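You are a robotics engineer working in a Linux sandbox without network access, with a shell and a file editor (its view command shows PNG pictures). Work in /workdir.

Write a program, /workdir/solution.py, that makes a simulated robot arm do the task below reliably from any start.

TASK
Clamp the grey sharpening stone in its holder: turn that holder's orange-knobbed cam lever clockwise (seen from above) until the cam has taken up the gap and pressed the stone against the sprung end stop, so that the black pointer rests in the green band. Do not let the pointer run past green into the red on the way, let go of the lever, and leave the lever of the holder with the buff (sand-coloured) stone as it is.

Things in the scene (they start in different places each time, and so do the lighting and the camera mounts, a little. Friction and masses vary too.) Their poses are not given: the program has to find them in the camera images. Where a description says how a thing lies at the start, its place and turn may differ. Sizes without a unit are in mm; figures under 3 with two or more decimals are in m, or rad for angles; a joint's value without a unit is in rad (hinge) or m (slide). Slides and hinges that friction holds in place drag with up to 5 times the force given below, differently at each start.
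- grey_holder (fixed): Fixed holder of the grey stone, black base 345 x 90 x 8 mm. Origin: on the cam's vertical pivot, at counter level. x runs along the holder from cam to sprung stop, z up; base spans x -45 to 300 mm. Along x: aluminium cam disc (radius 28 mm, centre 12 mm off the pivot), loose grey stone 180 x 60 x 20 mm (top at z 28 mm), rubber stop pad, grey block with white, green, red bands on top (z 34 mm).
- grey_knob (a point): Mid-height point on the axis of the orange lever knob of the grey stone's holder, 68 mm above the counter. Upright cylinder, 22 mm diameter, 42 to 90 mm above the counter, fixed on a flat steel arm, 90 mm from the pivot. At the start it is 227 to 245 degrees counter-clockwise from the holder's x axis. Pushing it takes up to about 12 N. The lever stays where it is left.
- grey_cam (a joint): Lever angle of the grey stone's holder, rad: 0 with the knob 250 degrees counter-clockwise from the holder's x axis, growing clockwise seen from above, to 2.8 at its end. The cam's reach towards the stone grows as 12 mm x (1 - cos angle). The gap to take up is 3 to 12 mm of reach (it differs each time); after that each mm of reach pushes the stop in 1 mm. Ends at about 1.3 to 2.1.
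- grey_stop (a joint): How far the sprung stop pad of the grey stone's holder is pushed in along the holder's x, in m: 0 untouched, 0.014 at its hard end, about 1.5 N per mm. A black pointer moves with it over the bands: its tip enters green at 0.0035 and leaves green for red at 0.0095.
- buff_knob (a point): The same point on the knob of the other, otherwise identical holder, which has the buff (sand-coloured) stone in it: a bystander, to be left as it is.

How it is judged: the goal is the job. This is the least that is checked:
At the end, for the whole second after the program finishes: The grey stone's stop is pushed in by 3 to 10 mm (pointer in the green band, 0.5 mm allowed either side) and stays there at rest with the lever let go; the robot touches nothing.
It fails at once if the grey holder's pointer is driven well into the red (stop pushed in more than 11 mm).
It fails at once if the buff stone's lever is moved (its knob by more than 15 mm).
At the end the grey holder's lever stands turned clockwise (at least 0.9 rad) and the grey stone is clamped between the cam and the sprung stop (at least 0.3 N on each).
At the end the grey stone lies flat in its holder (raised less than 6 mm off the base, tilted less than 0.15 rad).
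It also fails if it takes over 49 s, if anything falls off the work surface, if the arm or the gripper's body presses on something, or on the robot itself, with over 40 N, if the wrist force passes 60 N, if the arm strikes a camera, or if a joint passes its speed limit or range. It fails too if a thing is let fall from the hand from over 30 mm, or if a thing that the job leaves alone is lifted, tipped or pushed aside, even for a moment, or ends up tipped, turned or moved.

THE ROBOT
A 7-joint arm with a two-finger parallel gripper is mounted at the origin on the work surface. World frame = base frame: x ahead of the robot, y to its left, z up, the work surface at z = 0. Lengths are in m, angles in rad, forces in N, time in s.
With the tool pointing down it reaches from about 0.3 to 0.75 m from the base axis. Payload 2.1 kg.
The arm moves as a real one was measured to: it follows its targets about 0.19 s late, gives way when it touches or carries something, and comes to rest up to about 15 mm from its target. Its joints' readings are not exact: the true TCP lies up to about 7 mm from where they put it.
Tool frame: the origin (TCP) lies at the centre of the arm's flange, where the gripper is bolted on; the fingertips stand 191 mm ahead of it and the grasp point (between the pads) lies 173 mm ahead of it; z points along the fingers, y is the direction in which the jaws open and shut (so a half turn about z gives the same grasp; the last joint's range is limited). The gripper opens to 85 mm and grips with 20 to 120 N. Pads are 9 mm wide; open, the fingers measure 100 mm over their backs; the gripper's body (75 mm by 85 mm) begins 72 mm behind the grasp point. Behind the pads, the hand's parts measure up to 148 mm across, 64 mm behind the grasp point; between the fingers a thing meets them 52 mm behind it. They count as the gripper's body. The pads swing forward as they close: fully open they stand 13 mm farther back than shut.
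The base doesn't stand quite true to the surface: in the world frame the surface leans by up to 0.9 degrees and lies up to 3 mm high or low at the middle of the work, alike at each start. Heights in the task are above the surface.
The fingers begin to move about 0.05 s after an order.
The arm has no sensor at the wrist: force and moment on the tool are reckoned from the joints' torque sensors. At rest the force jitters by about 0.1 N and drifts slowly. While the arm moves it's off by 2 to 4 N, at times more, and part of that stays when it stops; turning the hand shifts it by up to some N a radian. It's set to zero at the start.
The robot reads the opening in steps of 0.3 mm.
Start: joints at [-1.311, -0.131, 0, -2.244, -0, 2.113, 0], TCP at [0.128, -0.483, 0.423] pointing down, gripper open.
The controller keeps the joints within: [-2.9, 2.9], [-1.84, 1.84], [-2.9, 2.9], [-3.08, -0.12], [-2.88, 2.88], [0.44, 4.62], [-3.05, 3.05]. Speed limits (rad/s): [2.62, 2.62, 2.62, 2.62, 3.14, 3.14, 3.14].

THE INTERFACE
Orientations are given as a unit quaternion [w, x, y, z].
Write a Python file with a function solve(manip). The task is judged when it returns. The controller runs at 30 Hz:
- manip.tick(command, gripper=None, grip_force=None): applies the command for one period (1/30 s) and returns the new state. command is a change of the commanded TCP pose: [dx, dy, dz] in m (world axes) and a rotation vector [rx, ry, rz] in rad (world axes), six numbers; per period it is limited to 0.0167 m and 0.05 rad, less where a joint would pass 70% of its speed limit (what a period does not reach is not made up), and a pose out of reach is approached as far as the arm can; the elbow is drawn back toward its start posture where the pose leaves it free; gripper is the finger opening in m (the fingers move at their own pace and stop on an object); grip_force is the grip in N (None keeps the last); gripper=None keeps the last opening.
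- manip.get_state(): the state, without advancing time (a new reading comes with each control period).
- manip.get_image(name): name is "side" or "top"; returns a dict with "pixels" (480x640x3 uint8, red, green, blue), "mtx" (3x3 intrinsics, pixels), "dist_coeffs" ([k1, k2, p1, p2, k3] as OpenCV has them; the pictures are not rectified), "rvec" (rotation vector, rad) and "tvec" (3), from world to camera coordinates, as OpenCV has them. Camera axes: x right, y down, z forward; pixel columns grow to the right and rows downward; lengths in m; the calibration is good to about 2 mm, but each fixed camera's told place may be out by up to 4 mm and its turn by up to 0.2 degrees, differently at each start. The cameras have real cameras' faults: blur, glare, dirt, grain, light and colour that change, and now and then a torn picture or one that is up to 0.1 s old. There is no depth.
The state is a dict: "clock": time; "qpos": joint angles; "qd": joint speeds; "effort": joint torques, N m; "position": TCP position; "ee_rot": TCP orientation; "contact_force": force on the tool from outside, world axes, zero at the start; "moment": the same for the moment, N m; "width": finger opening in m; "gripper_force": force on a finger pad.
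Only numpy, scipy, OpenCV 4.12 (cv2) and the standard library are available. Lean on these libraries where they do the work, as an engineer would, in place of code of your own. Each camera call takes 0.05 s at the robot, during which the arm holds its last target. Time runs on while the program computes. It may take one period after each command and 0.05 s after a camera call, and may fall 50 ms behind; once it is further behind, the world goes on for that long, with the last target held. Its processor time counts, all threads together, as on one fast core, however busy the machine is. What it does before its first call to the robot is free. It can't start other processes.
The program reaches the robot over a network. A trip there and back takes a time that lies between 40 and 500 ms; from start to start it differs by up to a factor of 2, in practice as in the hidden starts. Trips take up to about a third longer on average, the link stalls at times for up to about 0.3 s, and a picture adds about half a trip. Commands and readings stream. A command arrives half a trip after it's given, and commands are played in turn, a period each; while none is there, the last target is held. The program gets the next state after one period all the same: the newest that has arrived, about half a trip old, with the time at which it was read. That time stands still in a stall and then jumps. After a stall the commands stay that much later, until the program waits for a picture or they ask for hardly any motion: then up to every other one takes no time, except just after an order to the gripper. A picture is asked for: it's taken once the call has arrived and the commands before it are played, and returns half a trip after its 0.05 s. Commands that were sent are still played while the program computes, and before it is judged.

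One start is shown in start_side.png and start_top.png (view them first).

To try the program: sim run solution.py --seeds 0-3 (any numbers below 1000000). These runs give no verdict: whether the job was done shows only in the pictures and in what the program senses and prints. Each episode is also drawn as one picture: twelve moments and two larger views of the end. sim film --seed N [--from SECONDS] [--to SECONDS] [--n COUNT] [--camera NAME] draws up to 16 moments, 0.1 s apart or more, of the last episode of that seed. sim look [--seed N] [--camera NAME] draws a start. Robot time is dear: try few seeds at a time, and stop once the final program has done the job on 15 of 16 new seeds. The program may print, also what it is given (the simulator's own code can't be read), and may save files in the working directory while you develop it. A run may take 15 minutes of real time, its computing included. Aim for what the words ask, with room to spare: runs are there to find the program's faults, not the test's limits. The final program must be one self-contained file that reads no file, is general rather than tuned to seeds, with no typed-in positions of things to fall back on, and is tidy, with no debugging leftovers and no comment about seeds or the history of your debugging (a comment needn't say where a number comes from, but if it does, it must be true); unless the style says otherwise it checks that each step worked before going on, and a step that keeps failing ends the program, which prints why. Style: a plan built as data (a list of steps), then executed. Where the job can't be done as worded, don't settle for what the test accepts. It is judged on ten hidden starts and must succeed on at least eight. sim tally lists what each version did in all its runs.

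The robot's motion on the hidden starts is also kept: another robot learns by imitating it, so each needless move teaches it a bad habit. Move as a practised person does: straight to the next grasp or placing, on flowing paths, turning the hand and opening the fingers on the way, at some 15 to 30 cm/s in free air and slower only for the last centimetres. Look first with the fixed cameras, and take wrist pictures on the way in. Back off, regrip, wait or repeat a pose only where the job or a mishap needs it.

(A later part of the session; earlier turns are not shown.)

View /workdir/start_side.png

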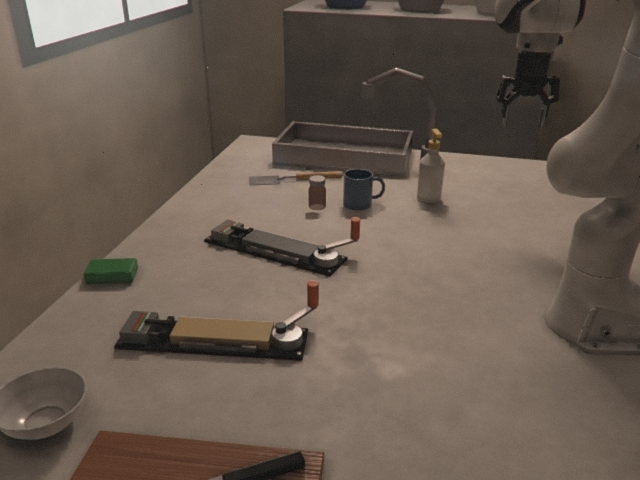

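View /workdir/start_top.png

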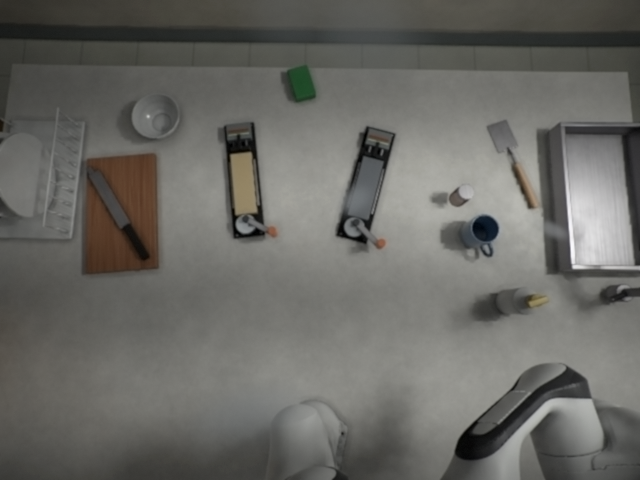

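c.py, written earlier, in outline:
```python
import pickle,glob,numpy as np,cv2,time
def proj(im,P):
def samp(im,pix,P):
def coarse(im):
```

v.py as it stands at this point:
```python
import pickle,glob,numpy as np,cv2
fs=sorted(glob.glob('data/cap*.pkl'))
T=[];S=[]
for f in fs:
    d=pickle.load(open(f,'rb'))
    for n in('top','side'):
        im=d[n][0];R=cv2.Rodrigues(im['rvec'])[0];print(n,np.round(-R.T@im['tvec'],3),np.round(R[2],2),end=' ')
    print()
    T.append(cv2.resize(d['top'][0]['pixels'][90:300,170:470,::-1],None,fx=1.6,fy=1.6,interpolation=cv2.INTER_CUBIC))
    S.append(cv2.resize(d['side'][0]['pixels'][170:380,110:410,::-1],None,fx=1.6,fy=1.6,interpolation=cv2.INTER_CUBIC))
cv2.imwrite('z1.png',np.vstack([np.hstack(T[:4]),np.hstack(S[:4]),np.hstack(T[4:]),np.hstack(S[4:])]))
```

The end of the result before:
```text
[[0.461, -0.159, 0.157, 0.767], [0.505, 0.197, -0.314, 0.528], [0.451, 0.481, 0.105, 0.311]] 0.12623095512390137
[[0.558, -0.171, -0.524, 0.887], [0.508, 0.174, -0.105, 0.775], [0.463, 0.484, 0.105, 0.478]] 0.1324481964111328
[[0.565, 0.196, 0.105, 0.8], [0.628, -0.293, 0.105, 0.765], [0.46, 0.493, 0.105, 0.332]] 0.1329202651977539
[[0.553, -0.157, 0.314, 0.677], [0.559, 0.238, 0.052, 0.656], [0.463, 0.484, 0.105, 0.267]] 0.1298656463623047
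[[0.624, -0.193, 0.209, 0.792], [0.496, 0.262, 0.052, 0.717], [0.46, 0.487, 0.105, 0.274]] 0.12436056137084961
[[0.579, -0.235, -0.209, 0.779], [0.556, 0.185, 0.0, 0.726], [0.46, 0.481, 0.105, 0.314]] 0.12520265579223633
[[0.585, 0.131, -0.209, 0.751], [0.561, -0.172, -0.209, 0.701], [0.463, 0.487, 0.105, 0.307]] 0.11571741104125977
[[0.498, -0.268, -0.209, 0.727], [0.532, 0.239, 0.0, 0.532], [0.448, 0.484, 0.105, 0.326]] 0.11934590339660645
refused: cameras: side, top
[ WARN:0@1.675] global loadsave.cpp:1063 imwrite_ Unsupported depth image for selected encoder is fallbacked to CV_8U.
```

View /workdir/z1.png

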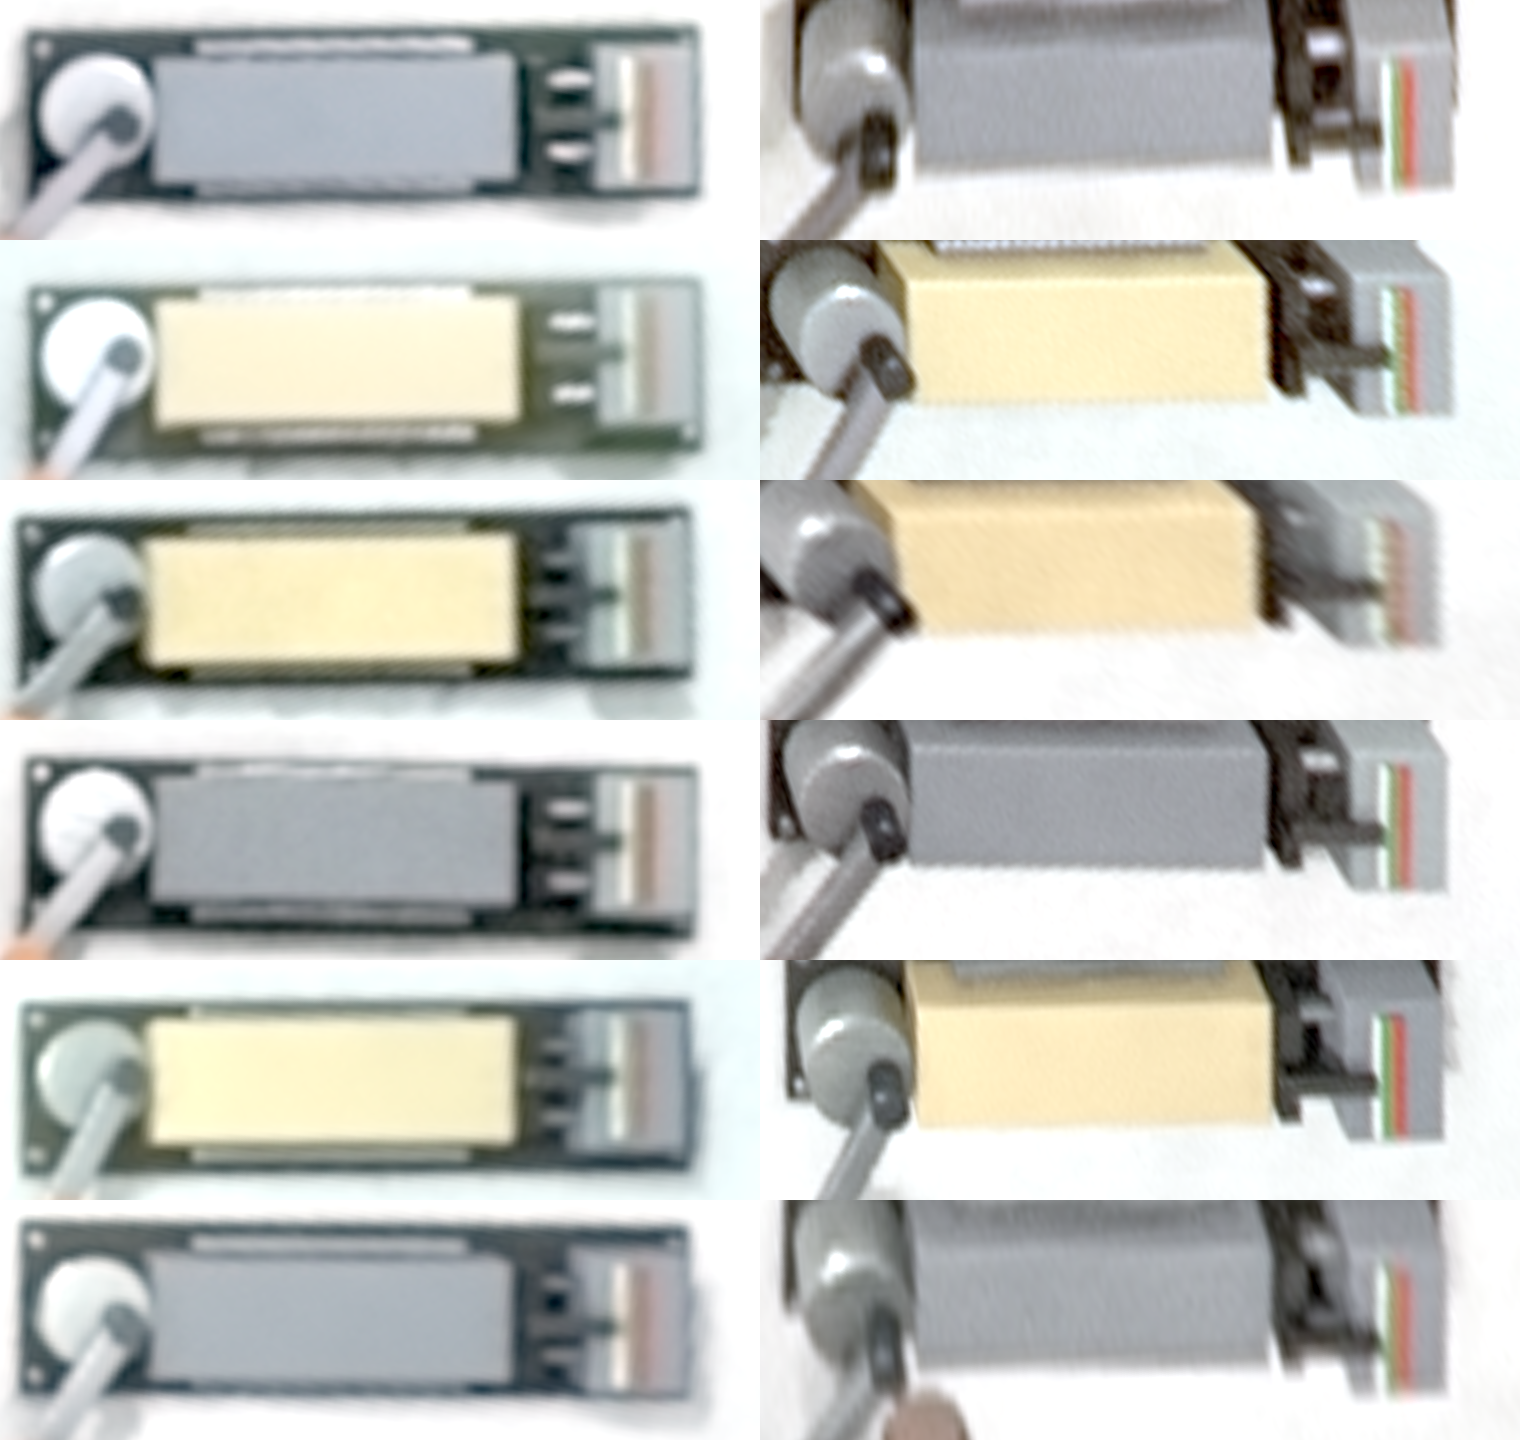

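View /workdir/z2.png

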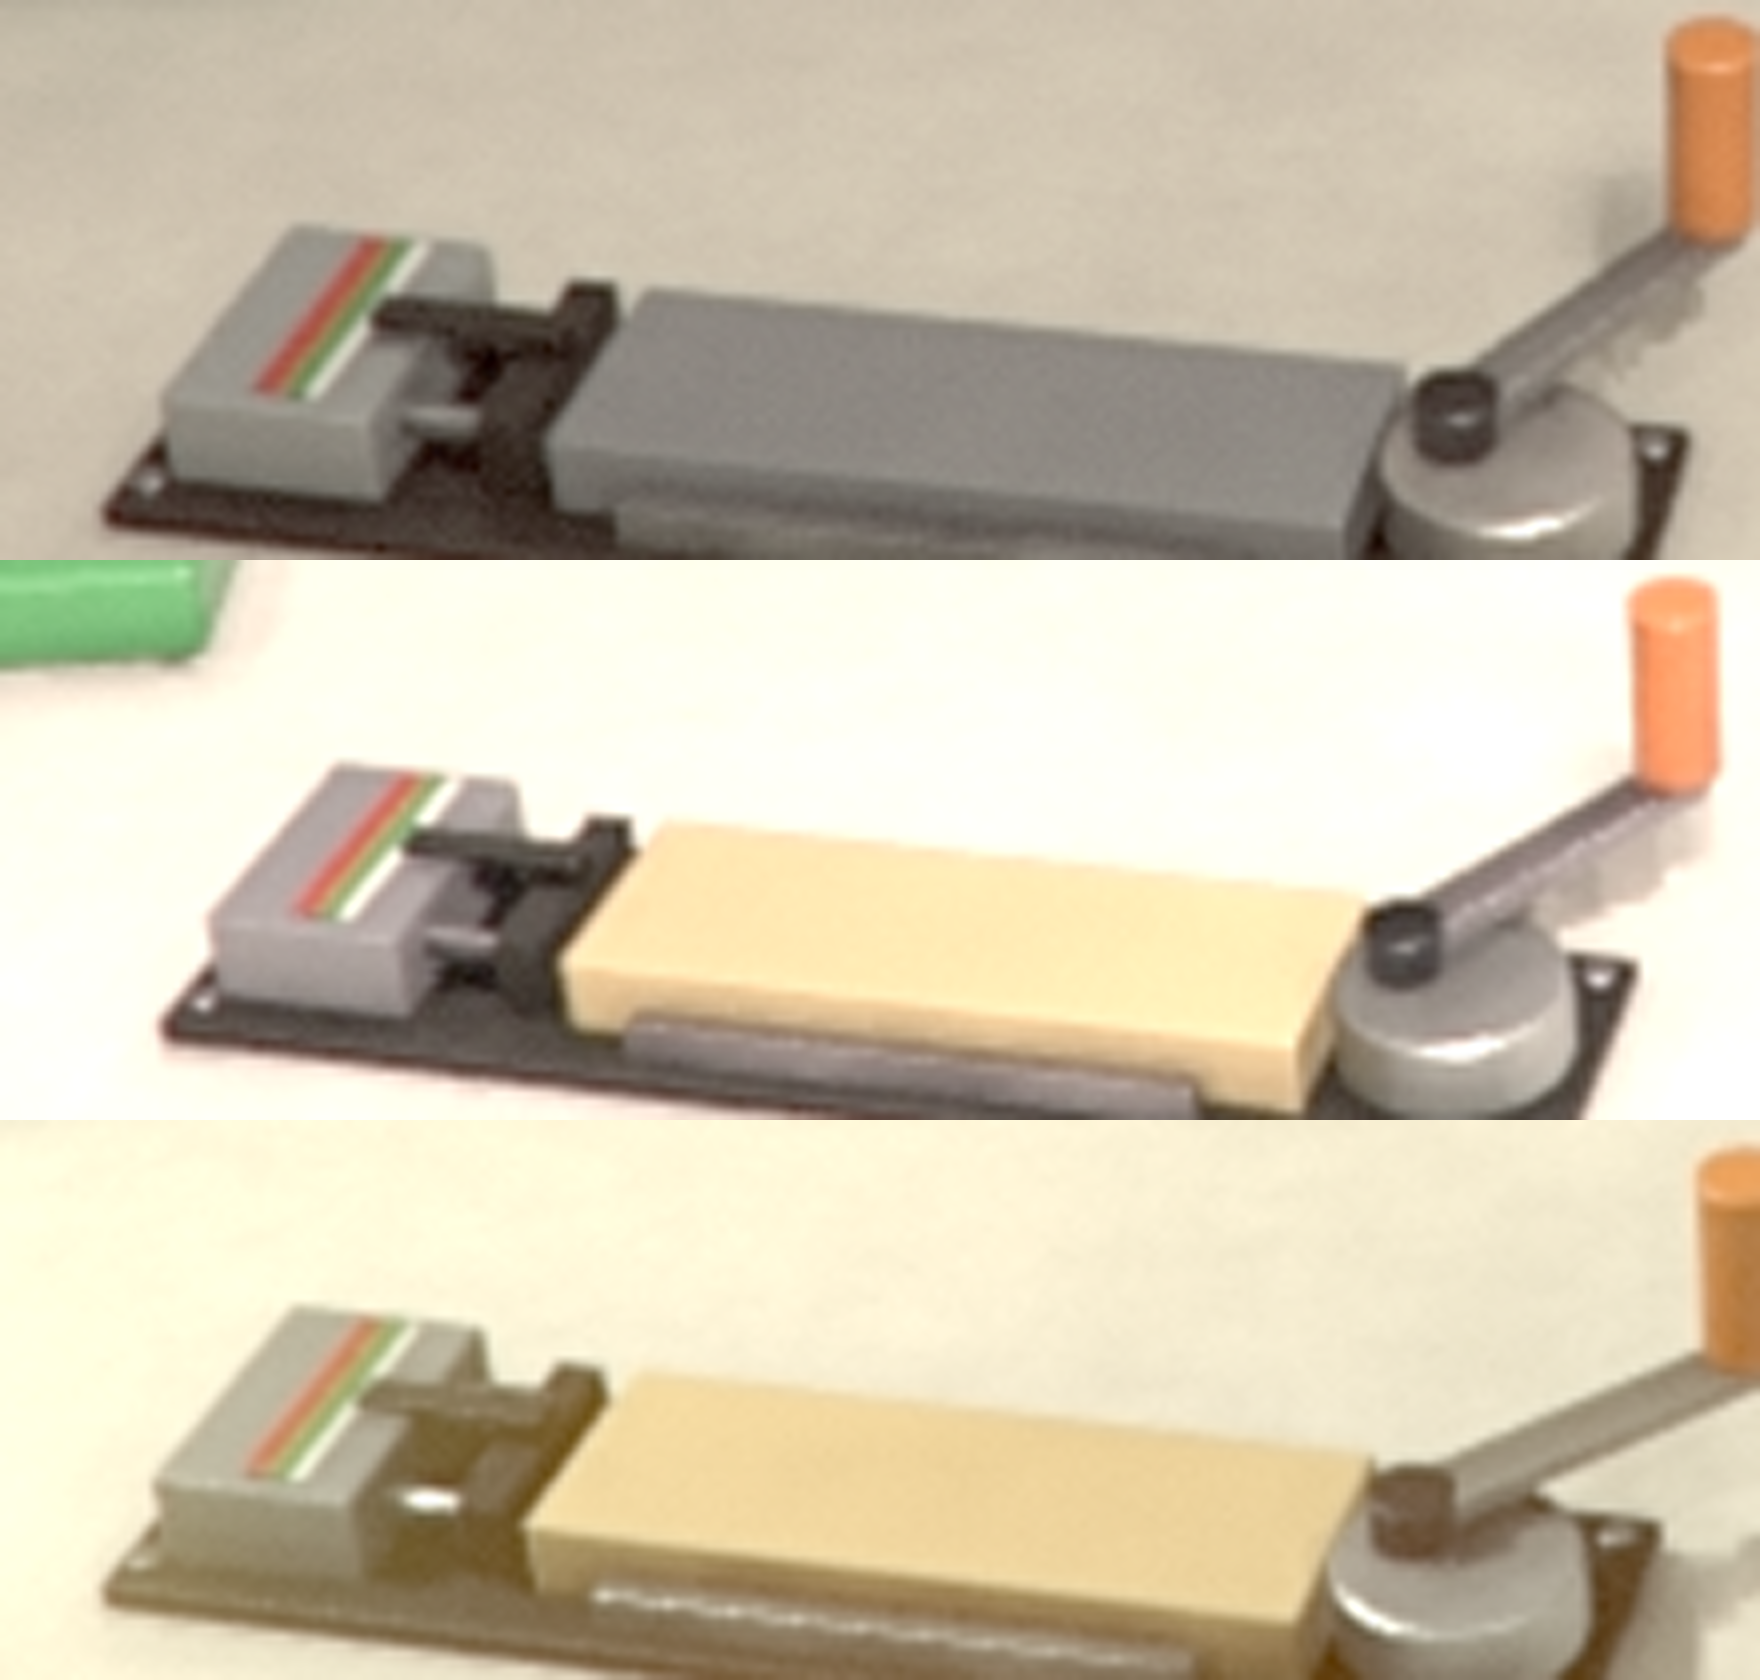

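```bash
cd /workdir; cat > m.py <<'E'
import numpy as np,cv2,pickle,glob,time
from scipy.spatial.transform import Rotation as Rot
from c import proj,coarse
D=dict(rail0=38,rail1=177,raily0=31,raily1=37,railz=18,camz=28,hubr=9,hubz=44,armw=8,armz=38,
 padl=12,pady=32,padz=30,ptw=3,ptz0=35,ptz1=38,tip=50,rody=18,rodr=4,rodz=19,blk0=36,blk1=84,blky=35,white=48,green=53.5,red=66,bandy=33,pad0=0,stonel=0,stonew=30,knobr=11)
SS=4
def box(x0,x1,y0,y1,z0,z1): return np.array([[x0,y0],[x1,y0],[x1,y1],[x0,y1]],float),z0,z1
T=np.linspace(0,2*np.pi,20,endpoint=False);CIRC=np.c_[np.cos(T),np.sin(T)]
def parts(p,eye,D):
    gap,stone,ang,stop=p[6:10];f=196+gap;a=np.radians(250)-ang;e=np.array([np.cos(a),np.sin(a)]);n=np.array([-e[1],e[0]])
    sg=1 if eye[1]>0 else -1
    rail=lambda s:box(D['rail0'],D['rail1'],*sorted((s*D['raily0'],s*D['raily1'])),8,D['railz'])
    rod=lambda s:box(f+stop+D['padl'],f+D['blk0'],s*D['rody']-D['rodr'],s*D['rody']+D['rodr'],D['rodz']-D['rodr'],D['rodz']+D['rodr'])
    band=lambda a,b:box(f+a,f+b,-D['bandy'],D['bandy'],34,34)
    g=D['green']
    row=[(f+60,[(4,box(f+D['blk0'],f+D['blk1'],-D['blky'],D['blky'],8,34)),(5,band(D['white'],g)),(6,band(g,g+6)),(7,band(g+6,D['red']))]),
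     (f+25,[(8,rod(-sg)),(9,rod(sg))]),(f+6,[(10,box(f+stop+D['pad0'],f+stop+D['padl'],-D['pady'],D['pady'],8,D['padz']))]),
     (np.clip(eye[0],20,192),[(11,box(16+stone-D['stonel'],196+stone+D['stonel'],p[10]-D['stonew'],p[10]+D['stonew'],8,28))]),
     (0,[(12,(28*CIRC+12*np.array([-np.cos(ang),np.sin(ang)]),8,D['camz']))])]
    row.sort(key=lambda r:-abs(r[0]-eye[0]))
    w=D['armw']*n
    return [(1,box(-45,300,-45,45,0,8)),(2,rail(-sg))]+[q for r in row for q in r[1]]+[(3,rail(sg)),
     (13,box(f+stop+3,f+stop+D['tip'],-D['ptw'],D['ptw'],D['ptz0'],D['ptz1'])),(14,(np.array([-w,90*e-w,90*e+w,w]),D['armz'],42)),
     (15,(D['hubr']*CIRC,D['camz'],D['hubz'])),(16,(D['knobr']*CIRC+90*e,42,90))]
class View:
    def __init__(s,im,pix,p,sig):
        s.im=im;s.sig=sig;s.R=cv2.Rodrigues(im['rvec'])[0];s.eye=-s.R.T@im['tvec']
        P=[np.c_[o,np.full(len(o),z)] for _,(o,z0,z1) in parts(p,[0,1,0],D) for z in(z0,z1)]
        R,t=frame(p);uv=proj(im,np.vstack(P)/1e3@R.T+t)
        s.o=np.floor(uv.min(0)-9).astype(int);e=np.ceil(uv.max(0)+9).astype(int)
        s.pix=pix[s.o[1]:e[1],s.o[0]:e[0]].astype(np.float32);s.h,s.w=s.pix.shape[:2]
    def labels(s,p,off,D):
        R,t=frame(p);eye=(s.eye-t)@R*1e3;L=np.zeros((s.h*SS,s.w*SS),np.uint8)
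        ps=parts(p,eye,D)
        P=np.vstack([np.c_[np.vstack([o,o]),np.repeat([z0,z1],len(o))] for _,(o,z0,z1) in ps])
        uv=np.round((((proj(s.im,P/1e3@R.T+t)+off-s.o)+.5)*SS-.5)*16).astype(np.int32);k=0
        for i,(o,z0,z1) in ps:
            n=len(o);lo,hi=uv[k:k+n],uv[k+n:k+2*n];k+=2*n
            if z1>z0:
                cv2.fillConvexPoly(L,cv2.convexHull(np.vstack([lo,hi])),3*i+1,8,4)
                if n==4 and i in(4,11):
                    j=3 if eye[0]<o[0,0] else 1 if eye[0]>o[1,0] else None
                    if j: cv2.fillConvexPoly(L,np.array([lo[j],lo[(j+1)%4],hi[(j+1)%4],hi[j]]),3*i+2,8,4)
            cv2.fillConvexPoly(L,hi,3*i,8,4)
        return L
    def soften(s,a,sig=None): return cv2.GaussianBlur(cv2.resize(a,(s.w,s.h),interpolation=cv2.INTER_AREA).astype(np.float32),(0,0),sig or s.sig)
    def colours(s,L,W=None):
        m=cv2.dilate((cv2.resize(L,(s.w,s.h),interpolation=cv2.INTER_NEAREST)>0).astype(np.uint8),np.ones((9,9),np.uint8))>0
        s.m=m;ids=np.flatnonzero(np.bincount(L.ravel()))
        A=np.stack([s.soften(cv2.compare(L,int(i),cv2.CMP_EQ))[m]/255 for i in ids],1).astype(float);y=s.pix[m]
        w=np.ones(len(y))
        for _ in range(3):
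            Aw=A*w[:,None];c=np.linalg.solve(Aw.T@A+.02*np.eye(len(ids)),Aw.T@y+.02*y.mean(0));r=np.linalg.norm(y-A@c,axis=1);sc=2*np.median(r);w=1/(1+(r/sc)**2)
        s.lut=np.zeros((256,1,3),np.uint8);s.lut[:]=y.mean(0);s.lut[ids,0]=np.clip(c,0,255).round();s.wt=np.sqrt(w)[:,None]/sc;s.sc=sc
    def render(s,L,sig=None): return s.soften(cv2.LUT(cv2.merge([L,L,L]),s.lut),sig)
    def res(s,p,off,D,sig=None): return ((s.render(s.labels(p,off,D),sig)-s.pix)[s.m]*s.wt).ravel()
def frame(p): return Rot.from_euler('ZYX',p[3:6]).as_matrix(),p[:3]/1e3
STEP=np.array([1,1,1,.006,.008,.02,1,1,.015,1,1,.4,.4,.4,.4])
def fit(d,h,D,p=None,iters=8,free=[0,1,2,3,4,6,7,8,10,11,12,13,14],sig=(1.1,.7)):
    if p is None:p=np.array([h[0]*1e3,h[1]*1e3,0,h[2],0,0,7.5,1,.245,0,0,0,0,0,0.])
    p=p.copy();p0=np.array([*p[:2],0,p[3],0,0,7.5,1,.245,0,0,0,0,0,0]);sd=np.array([50,50,5,1,.01,.01,5,3,.2,5,1,1.2,1.2,1.3,1.3])
    V=[View(d[n][0],np.mean([i['pixels'] for i in d[n]],0),p,s) for n,s in zip(('top','side'),sig)]
    for it in range(iters):
        H=np.diag(1/sd**2)[np.ix_(free,free)];g=((p-p0)/sd**2)[free]
        for k,v in enumerate(V):
            sl=slice(11+2*k,13+2*k);v.colours(v.labels(p,p[sl],D));r=v.res(p,p[sl],D);J=np.zeros((len(r),len(free)),np.float32)
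            for c,j in enumerate(free):
                if j>=11 and not sl.start<=j<sl.stop: continue
                q=p.copy();q[j]+=STEP[j];q2=p.copy();q2[j]-=STEP[j];J[:,c]=(v.res(q,q[sl],D)-v.res(q2,q2[sl],D))/STEP[j]/2
            H=H+J.T@J;g=g+J.T@r
        p[free]-=1.3*np.linalg.solve(H,g)
    return p,V
def job(a):
    f,h,p,D,sig=a;cv2.setNumThreads(1);d=pickle.load(open(f,'rb'));p,V=fit(d,h,D,p,14 if p is None else 3,sig=sig)
    ks=list(D);H=0;g=0;sg=[]
    for k,v in enumerate(V):
        off=p[11+2*k:13+2*k];r=v.res(p,off,D);J=np.stack([(v.res(p,off,{**D,n:D[n]+.7})-v.res(p,off,{**D,n:D[n]-.7}))/1.4 for n in ks],1);H=H+J.T@J;g=g+J.T@r
        j=(v.res(p,off,D,v.sig+.05)-r)/.05;sg.append(float(np.clip(v.sig-j@r/(j@j),.35,2)))
    return p,H,g,tuple(sg),[np.hstack([v.pix,v.render(v.labels(p,p[11+2*k:13+2*k],D))]) for k,v in enumerate(V)]
if __name__=='__main__':
    from multiprocessing import Pool
    cv2.setNumThreads(1)
    it=[(f,h) for f in sorted(glob.glob('data/cap*.pkl')) for h in coarse(pickle.load(open(f,'rb'))['top'][0])[:2]]
    P=[None]*len(it);S=[(1.1,.7)]*len(it)
    with Pool(4) as pool:
      for o in range(12):
        R=pool.map(job,[(f,h,p,D,s) for (f,h),p,s in zip(it,P,S)]);P=[r[0] for r in R];S=[r[3] for r in R]
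        dd=-np.linalg.solve(sum(r[1] for r in R)+5*np.eye(len(D)),sum(r[2] for r in R))
        for n,x in zip(D,dd):D[n]=round(float(D[n]+np.clip(1.4*x,-1.5,1.5)),2)
    print(D);np.set_printoptions(suppress=True,linewidth=200,precision=3)
    for p,s in zip(P,S):print(p,np.round(s,2))
    pickle.dump((it,P,D),open('fit.pkl','wb'))
    C=np.zeros((1500,1900,3),np.uint8);y=0
    for r in R[2:16:4]:
        a=cv2.resize(r[4][1],None,fx=3,fy=3,interpolation=cv2.INTER_CUBIC)[:370,:1400];b=cv2.resize(r[4][0],None,fx=2.4,fy=2.4,interpolation=cv2.INTER_CUBIC)[:370,:500]
        C[y:y+a.shape[0],:a.shape[1]]=np.clip(a,0,255);C[y:y+b.shape[0],1400:1400+b.shape[1]]=np.clip(b,0,255);y+=375
    cv2.imwrite('z1.png',C[...,::-1])
E
time OMP_NUM_THREADS=1 OPENBLAS_NUM_THREADS=1 python3 m.py
```

View /workdir/z1.png

```text
{'rail0': 41.14, 'rail1': 179.41, 'raily0': 34.72, 'raily1': 36.93, 'railz': 21.72, 'camz': 30.21, 'hubr': 10.75, 'hubz': 41.84, 'armw': 6.95, 'armz': 35.08, 'padl': 14.22, 'pady': 27.99, 'padz': 28.52, 'ptw': 4.52, 'ptz0': 33.18, 'ptz1': 36.73, 'tip': 48.62, 'rody': 18.24, 'rodr': 2.66, 'rodz': 18.04, 'blk0': 35.98, 'blk1': 83.48, 'blky': 32.94, 'white': 48.49, 'green': 52.82, 'red': 64.64, 'bandy': 29.92, 'pad0': 3.71, 'stonel': 0.53, 'stonew': 30.81, 'knobr': 10.41}
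[ 468.816 -166.736    6.611    0.161    0.008    0.       8.129    3.312    0.381    0.       2.029   -2.35     3.761    3.471    3.857] [0.9  0.61]
[514.398 199.301  -4.323  -0.301   0.005   0.      8.647   3.328   0.182   0.      2.388   0.824   3.193   5.408  -0.367] [0.96 0.69]
[ 571.708 -176.849   -4.113   -0.507    0.       0.       5.37     3.242    0.412    0.       1.202   -0.401    5.085    4.973    2.122] [0.89 0.67]
[509.965 172.487  -7.963  -0.123   0.006   0.      8.408   2.922   0.299   0.      2.894  -1.319   0.46   -0.608   1.186] [0.97 0.69]
[558.048 180.038  -7.422   0.109   0.01    0.      2.1     1.178   0.153   0.      1.517  -5.362  -2.961  -7.24    1.399] [0.93 0.72]
[ 628.027 -307.033    1.029    0.093    0.011    0.       3.89     0.554    0.227    0.       1.711   -4.602    0.495   -1.412    2.022] [0.92 0.66]
[ 549.287 -164.552   -5.715    0.286    0.016    0.       4.25     2.294    0.373    0.       1.578   -3.471   -1.534   -0.445    1.925] [0.89 0.68]
[560.948 229.987 -10.679   0.064   0.012   0.      6.225   2.126   0.164   0.      2.097  -2.915  -1.401   0.752   1.339] [1.02 0.7 ]
[ 634.191 -202.899   -8.805    0.213    0.001    0.      10.771    3.547    0.107    0.       0.741   -3.331    2.038    1.742   -0.226] [0.98 0.78]
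[503.036 257.869  -2.552   0.07    0.003   0.      2.052   0.564   0.352   0.      1.547  -0.577   2.127   0.98    2.495] [1.   0.84]
[ 591.703 -248.065    0.346   -0.216    0.006    0.       5.77     2.036    0.369    0.       2.472   -3.647    4.533    2.282    3.515] [0.95 0.6 ]
[572.302 180.624 -11.757  -0.01    0.005   0.      8.575   2.628   0.231   0.      1.496  -2.047   4.57    5.875   0.162] [0.99 0.66]
[576.142 117.843 -17.771  -0.207   0.012   0.     13.435   3.857   0.211   0.      0.304  -4.098  -4.404  -9.011  -0.291] [1.07 1.17]
[ 562.169 -177.237   -2.51    -0.232    0.011    0.      11.418    0.694    0.408    0.      -0.021   -2.278   -0.107   -3.255    2.853] [1.15 1.13]
[ 504.553 -283.693  -14.65    -0.194    0.007    0.      12.115    5.75     0.265    0.       2.199   -3.019    0.988   -0.056   -2.647] [0.97 0.58]
[539.72  237.595 -20.107  -0.019   0.007   0.     10.99    6.538   0.384   0.      0.596  -2.898   0.874   0.44   -4.306] [0.89 0.71]

real	0m27.463s
user	1m34.587s
sys	0m0.626s
```

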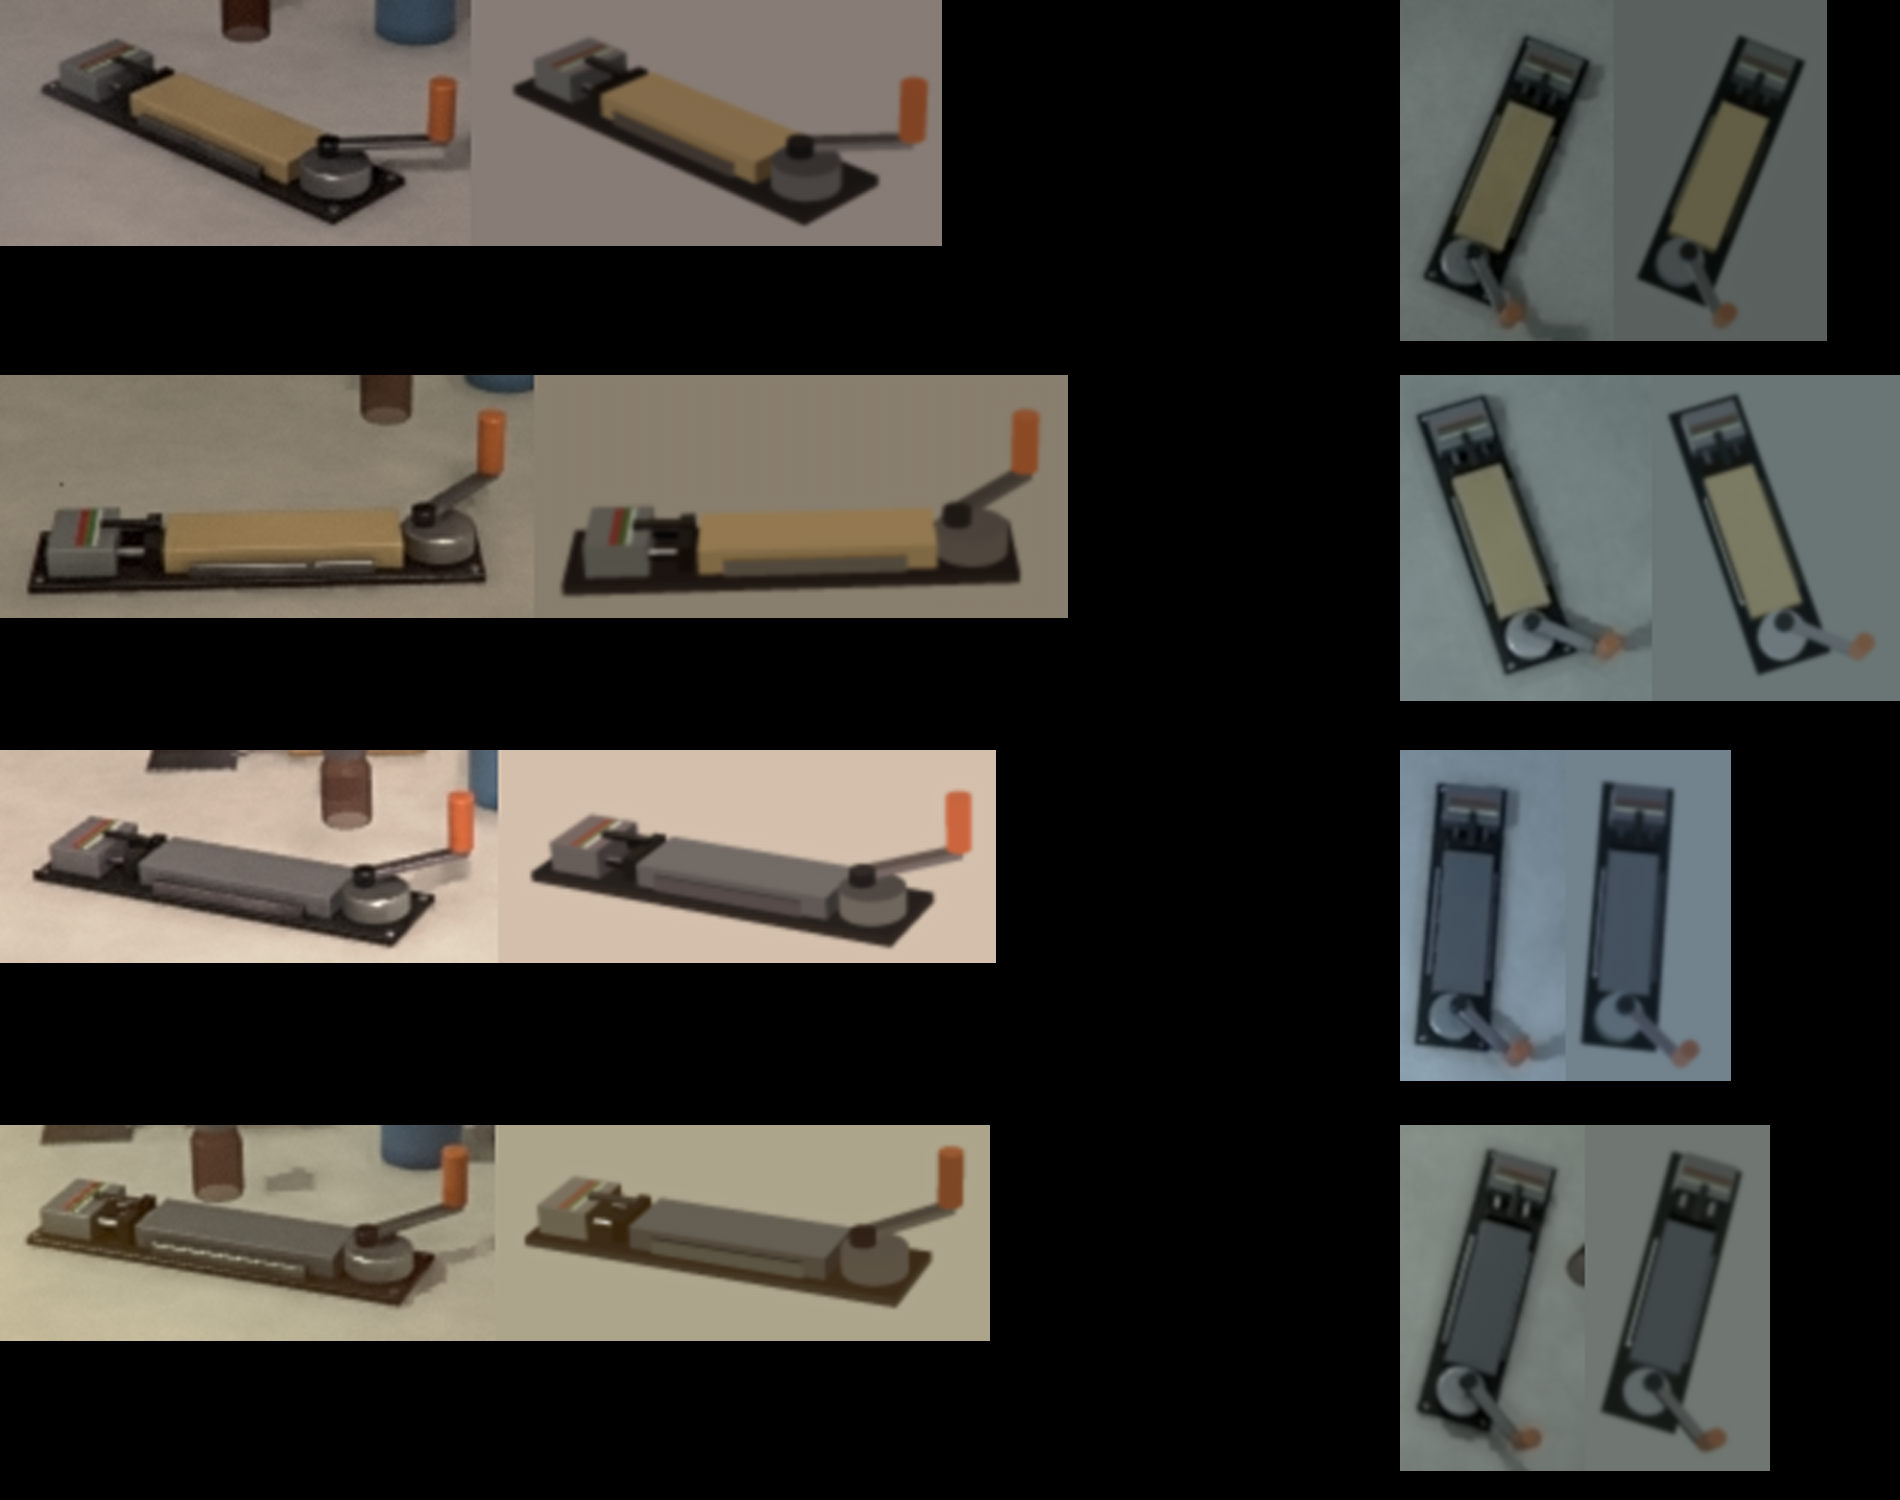

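```bash
cd /workdir; python3 - <<'E'
s=open('m.py').read()
s=s.replace("free=[0,1,2,3,4,6,7,8,10,11,12,13,14]","free=[0,1,2,3,4,6,7,8,10,13]")
s=s.replace("SS=4\n","SS=4\nimport os\nG=float(os.environ.get('G',1))\n")
s=s.replace("s.h,s.w=s.pix.shape[:2]","s.h,s.w=s.pix.shape[:2];s.lin=(s.pix/255)**G*255")
s=s.replace("y=s.pix[m]","y=s.lin[m]").replace("r=np.linalg.norm(y-A@c,axis=1)","r=np.linalg.norm(s.pix[m]-(np.maximum(A@c,0)/255)**(1/G)*255,axis=1)")
s=s.replace("np.zeros((256,1,3),np.uint8)","np.zeros((256,1,3),np.float32)").replace("np.clip(c,0,255).round()","np.clip(c,0,400)")
s=s.replace("return s.soften(cv2.LUT(cv2.merge([L,L,L]),s.lut),sig)","return (s.soften(cv2.LUT(cv2.merge([L,L,L]),s.lut),sig)/255)**(1/G)*255")
s=s.replace("for k,v in enumerate(V)]\nif","for k,v in enumerate(V)],[np.mean(abs(v.render(v.labels(p,p[11+2*k:13+2*k],D))-v.pix)[v.m]) for k,v in enumerate(V)]\nif")
s=s.replace("    print(D);","    print(np.mean([r[5] for r in R],0));print(D);")
open('m.py','w').write(s)
E
export OMP_NUM_THREADS=1 OPENBLAS_NUM_THREADS=1; for g in 1 2.2 1.5; do G=$g python3 m.py; done
```

```text
[6.3907585 8.267271 ]
{'rail0': 40.97, 'rail1': 179.72, 'raily0': 34.09, 'raily1': 36.92, 'railz': 21.24, 'camz': 29.83, 'hubr': 10.75, 'hubz': 41.55, 'armw': 6.68, 'armz': 34.38, 'padl': 14.43, 'pady': 28.08, 'padz': 28.25, 'ptw': 4.26, 'ptz0': 32.92, 'ptz1': 37.03, 'tip': 48.56, 'rody': 18.13, 'rodr': 2.52, 'rodz': 18.15, 'blk0': 36.04, 'blk1': 83.75, 'blky': 32.91, 'white': 48.45, 'green': 52.8, 'red': 64.47, 'bandy': 30.0, 'pad0': 4.05, 'stonel': 0.19, 'stonew': 30.72, 'knobr': 10.27}
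[ 459.081 -160.945    0.739    0.162    0.009    0.       8.086    3.578    0.376    0.       2.344    0.       0.       0.144    0.   ] [0.91 0.63]
[505.113 196.767  -3.768  -0.306   0.006   0.      8.282   3.085   0.178   0.      1.651   0.      0.      0.113   0.   ] [0.98 0.69]
[ 557.426 -174.064   -6.581   -0.509    0.004    0.       5.151    3.091    0.41     0.       1.311    0.       0.      -0.508    0.   ] [0.89 0.67]
[509.028 176.363  -7.619  -0.123   0.007   0.      7.878   2.718   0.296   0.      2.67    0.      0.     -0.543   0.   ] [0.96 0.69]
[566.724 194.43   -1.023   0.111   0.009   0.     -0.602  -1.322   0.148   0.      1.789   0.      0.     -0.776   0.   ] [0.93 0.79]
[ 626.733 -293.111    2.188    0.095    0.011    0.       3.481    0.515    0.226    0.       1.528    0.       0.      -0.229    0.   ] [0.91 0.7 ]
[ 554.522 -155.236   -6.489    0.289    0.014    0.       4.124    2.954    0.353    0.       1.656    0.       0.       3.238    0.   ] [0.9  0.69]
[565.05  237.685  -8.416   0.066   0.013   0.      5.028   1.64    0.157   0.      2.414   0.      0.      4.439   0.   ] [1.04 0.73]
[ 625.706 -191.944   -1.435    0.213    0.002    0.       8.906    2.695    0.099    0.       0.696    0.       0.      -0.262    0.   ] [1.   0.82]
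[497.471 260.032  -4.981   0.069   0.006   0.      1.872   0.798   0.352   0.      1.709   0.      0.     -1.777   0.   ] [1.01 0.87]
[ 580.778 -236.578   -2.617   -0.216    0.011    0.       4.931    1.362    0.375    0.       2.726    0.       0.      -0.939    0.   ] [0.95 0.61]
[557.744 186.685  -5.545  -0.013   0.009   0.      6.101   1.243   0.231   0.      1.84    0.      0.     -0.534   0.   ] [1.   0.67]
[586.136 130.399  -9.703  -0.205   0.011   0.     11.938   3.467   0.202   0.      0.142   0.      0.     -2.144   0.   ] [1.05 1.22]
[ 563.256 -171.421   -7.17    -0.23     0.011    0.      12.076    1.013    0.404    0.      -0.1      0.       0.      -2.29     0.   ] [1.14 1.18]
[ 497.775 -271.927   -0.663   -0.194    0.008    0.       8.79     4.185    0.255    0.       2.217    0.       0.      -1.762    0.   ] [0.97 0.61]
[532.998 241.982  -5.803  -0.02    0.007   0.      7.854   4.3     0.379   0.      0.955   0.      0.     -2.243   0.   ] [0.93 0.74]
[7.0786552 8.63431  ]
{'rail0': 42.45, 'rail1': 179.83, 'raily0': 34.3, 'raily1': 36.14, 'railz': 20.86, 'camz': 30.42, 'hubr': 11.53, 'hubz': 42.92, 'armw': 6.91, 'armz': 34.65, 'padl': 14.44, 'pady': 28.91, 'padz': 28.82, 'ptw': 3.64, 'ptz0': 31.3, 'ptz1': 40.44, 'tip': 47.87, 'rody': 18.39, 'rodr': 0.7, 'rodz': 21.31, 'blk0': 35.64, 'blk1': 82.93, 'blky': 32.34, 'white': 47.95, 'green': 52.75, 'red': 65.43, 'bandy': 30.43, 'pad0': 3.03, 'stonel': -1.07, 'stonew': 29.87, 'knobr': 10.75}
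[ 459.643 -160.933    0.194    0.164    0.006    0.       8.459    3.246    0.377    0.       1.581    0.       0.       0.295    0.   ] [0.78 0.54]
[505.202 196.826  -4.273  -0.304   0.004   0.      8.198   2.96    0.173   0.      1.839   0.      0.      0.193   0.   ] [0.74 0.65]
[ 557.347 -172.866   -6.628   -0.51     0.001    0.       5.002    2.802    0.389    0.       0.644    0.       0.      -0.514    0.   ] [0.64 0.59]
[508.706 176.914  -7.693  -0.126   0.008   0.      8.155   3.269   0.294   0.      0.935   0.      0.     -0.737   0.   ] [0.61 0.63]
[566.87  195.202  -1.365   0.111   0.008   0.      0.212  -0.583   0.141   0.      0.935   0.      0.     -0.419   0.   ] [0.88 0.7 ]
[ 627.604 -294.002    0.95     0.096    0.009    0.       3.292    0.317    0.224    0.       2.089    0.       0.      -0.334    0.   ] [0.8  0.57]
[ 554.065 -154.61    -6.771    0.289    0.013    0.       3.922    2.261    0.357    0.       0.744    0.       0.       2.769    0.   ] [0.77 0.6 ]
[564.002 238.39   -8.371   0.065   0.01    0.     14.81    1.326   0.153   0.      1.352   0.      0.      3.946   0.   ] [0.78 0.7 ]
[ 625.88  -191.935   -1.915    0.213    0.002    0.       9.523    2.208    0.099    0.       0.681    0.       0.      -0.271    0.   ] [0.84 0.68]
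[497.251 260.832  -5.227   0.07    0.002   0.      1.999   0.477   0.343   0.      0.426   0.      0.     -1.69    0.   ] [0.84 0.79]
[ 581.091 -236.441   -3.189   -0.215    0.008    0.       5.173    1.142    0.361    0.       1.887    0.       0.      -0.779    0.   ] [0.83 0.57]
[557.322 187.47   -5.618  -0.016   0.01    0.      7.214   1.975   0.223   0.      1.792   0.      0.     -0.523   0.   ] [0.85 0.64]
[585.659 130.855  -9.224  -0.204   0.009   0.     19.861   3.676   0.201   0.     -0.28    0.      0.     -2.521   0.   ] [0.86 0.79]
[ 562.603 -171.194   -7.879   -0.229    0.01     0.      14.664    1.398    0.394    0.      -0.488    0.       0.      -2.571    0.   ] [0.83 0.77]
[ 498.136 -272.37    -1.13    -0.193    0.007    0.       9.71     3.326    0.258    0.       1.801    0.       0.      -1.812    0.   ] [0.82 0.54]
[533.336 242.584  -5.877  -0.02    0.007   0.      8.246   4.267   0.376   0.      0.594   0.      0.     -2.022   0.   ] [0.76 0.68]
[6.5154285 8.173685 ]
{'rail0': 41.53, 'rail1': 179.25, 'raily0': 33.31, 'raily1': 36.65, 'railz': 20.87, 'camz': 30.21, 'hubr': 11.19, 'hubz': 41.95, 'armw': 6.58, 'armz': 34.39, 'padl': 14.48, 'pady': 28.38, 'padz': 28.64, 'ptw': 4.2, 'ptz0': 32.51, 'ptz1': 37.79, 'tip': 48.32, 'rody': 18.14, 'rodr': 2.54, 'rodz': 18.43, 'blk0': 35.87, 'blk1': 83.37, 'blky': 32.47, 'white': 48.39, 'green': 52.44, 'red': 64.6, 'bandy': 30.04, 'pad0': 3.52, 'stonel': -0.34, 'stonew': 30.24, 'knobr': 10.49}
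[ 459.348 -161.265    0.439    0.162    0.008    0.       8.256    3.353    0.378    0.       2.358    0.       0.       0.167    0.   ] [0.84 0.57]
[505.084 196.518  -4.042  -0.304   0.006   0.      8.295   2.951   0.178   0.      2.449   0.      0.      0.066   0.   ] [0.79 0.64]
[ 557.541 -173.623   -6.721   -0.51     0.002    0.       5.076    2.676    0.402    0.       1.199    0.       0.      -0.48     0.   ] [0.8  0.66]
[509.04  176.496  -7.781  -0.124   0.008   0.      8.107   2.731   0.295   0.      1.686   0.      0.     -0.555   0.   ] [0.76 0.67]
[567.185 194.951  -1.092   0.111   0.009   0.     -0.41   -1.14    0.146   0.      1.672   0.      0.     -0.419   0.   ] [0.91 0.76]
[ 627.19  -293.555    1.483    0.096    0.01     0.       3.507    0.452    0.22     0.       1.662    0.       0.      -0.236    0.   ] [0.87 0.65]
[ 554.565 -155.301   -6.876    0.29     0.013    0.       3.938    2.596    0.358    0.       1.231    0.       0.       3.051    0.   ] [0.87 0.64]
[564.737 238.169  -8.311   0.066   0.013   0.      5.092   1.561   0.156   0.      1.679   0.      0.      4.282   0.   ] [0.93 0.73]
[ 626.265 -192.212   -1.851    0.213    0.002    0.       9.058    2.011    0.103    0.       0.92     0.       0.      -0.181    0.   ] [0.94 0.73]
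[497.286 260.218  -5.22    0.07    0.003   0.      2.02    0.72    0.348   0.      1.144   0.      0.     -1.799   0.   ] [0.91 0.81]
[ 581.048 -236.585   -2.949   -0.216    0.01     0.       5.       1.163    0.37     0.       2.391    0.       0.      -0.88     0.   ] [0.93 0.6 ]
[557.697 187.152  -5.543  -0.013   0.009   0.      6.466   1.424   0.228   0.      1.525   0.      0.     -0.433   0.   ] [0.96 0.67]
[587.032 130.678  -9.411  -0.204   0.012   0.     11.303   2.661   0.213   0.     -0.252   0.      0.     -1.814   0.   ] [0.98 0.96]
[ 562.494 -170.948   -7.403   -0.231    0.012    0.      14.126    1.632    0.394    0.      -0.769    0.       0.      -2.571    0.   ] [1.24 0.97]
[ 497.988 -272.281   -0.925   -0.193    0.007    0.       9.087    3.467    0.258    0.       2.073    0.       0.      -1.874    0.   ] [0.91 0.58]
[533.245 242.317  -5.813  -0.02    0.007   0.      8.033   4.192   0.377   0.      0.871   0.      0.     -2.095   0.   ] [0.85 0.72]
```

```bash
cd /workdir; export OMP_NUM_THREADS=1 OPENBLAS_NUM_THREADS=1; G=1.2 python3 m.py | head -2
python3 - <<'E'
import pickle,numpy as np,cv2
from c import *
it,P,D=pickle.load(open('fit.pkl','rb'));o=[]
for k in (5,8,10,14):
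    d=pickle.load(open(it[k][0],'rb'));im=d['top'][0];p=P[k];a=p[3]+np.radians(250)-p[8];kn=p[:2]/1e3+.09*np.array([np.cos(a),np.sin(a)])
    Y,X=np.meshgrid(np.arange(.2,-.3,-.001),np.arange(.2,-.35,-.001));q=samp(im,im['pixels'],np.dstack([X+kn[0],Y+kn[1],0*X+.085]))
    for r in(33,50,75):cv2.circle(q,(200,200),r,(255,255,0))
    o.append(q);print(kn)
cv2.imwrite('z1.png',np.hstack(o)[...,::-1])
E
```

View /workdir/z1.png

```text
[6.404649  8.1955805]
{'rail0': 41.65, 'rail1': 179.29, 'raily0': 33.82, 'raily1': 36.87, 'railz': 21.28, 'camz': 30.06, 'hubr': 10.98, 'hubz': 41.64, 'armw': 6.62, 'armz': 34.37, 'padl': 14.48, 'pady': 28.25, 'padz': 28.38, 'ptw': 4.37, 'ptz0': 32.81, 'ptz1': 37.1, 'tip': 48.49, 'rody': 18.12, 'rodr': 2.61, 'rodz': 18.15, 'blk0': 36.09, 'blk1': 83.55, 'blky': 32.6, 'white': 48.44, 'green': 52.56, 'red': 64.48, 'bandy': 30.02, 'pad0': 3.85, 'stonel': -0.04, 'stonew': 30.45, 'knobr': 10.38}
[ 0.58534166 -0.37317003]
[ 0.60481099 -0.27952665]
[ 0.50839742 -0.28986758]
[ 0.43344663 -0.33488771]
```

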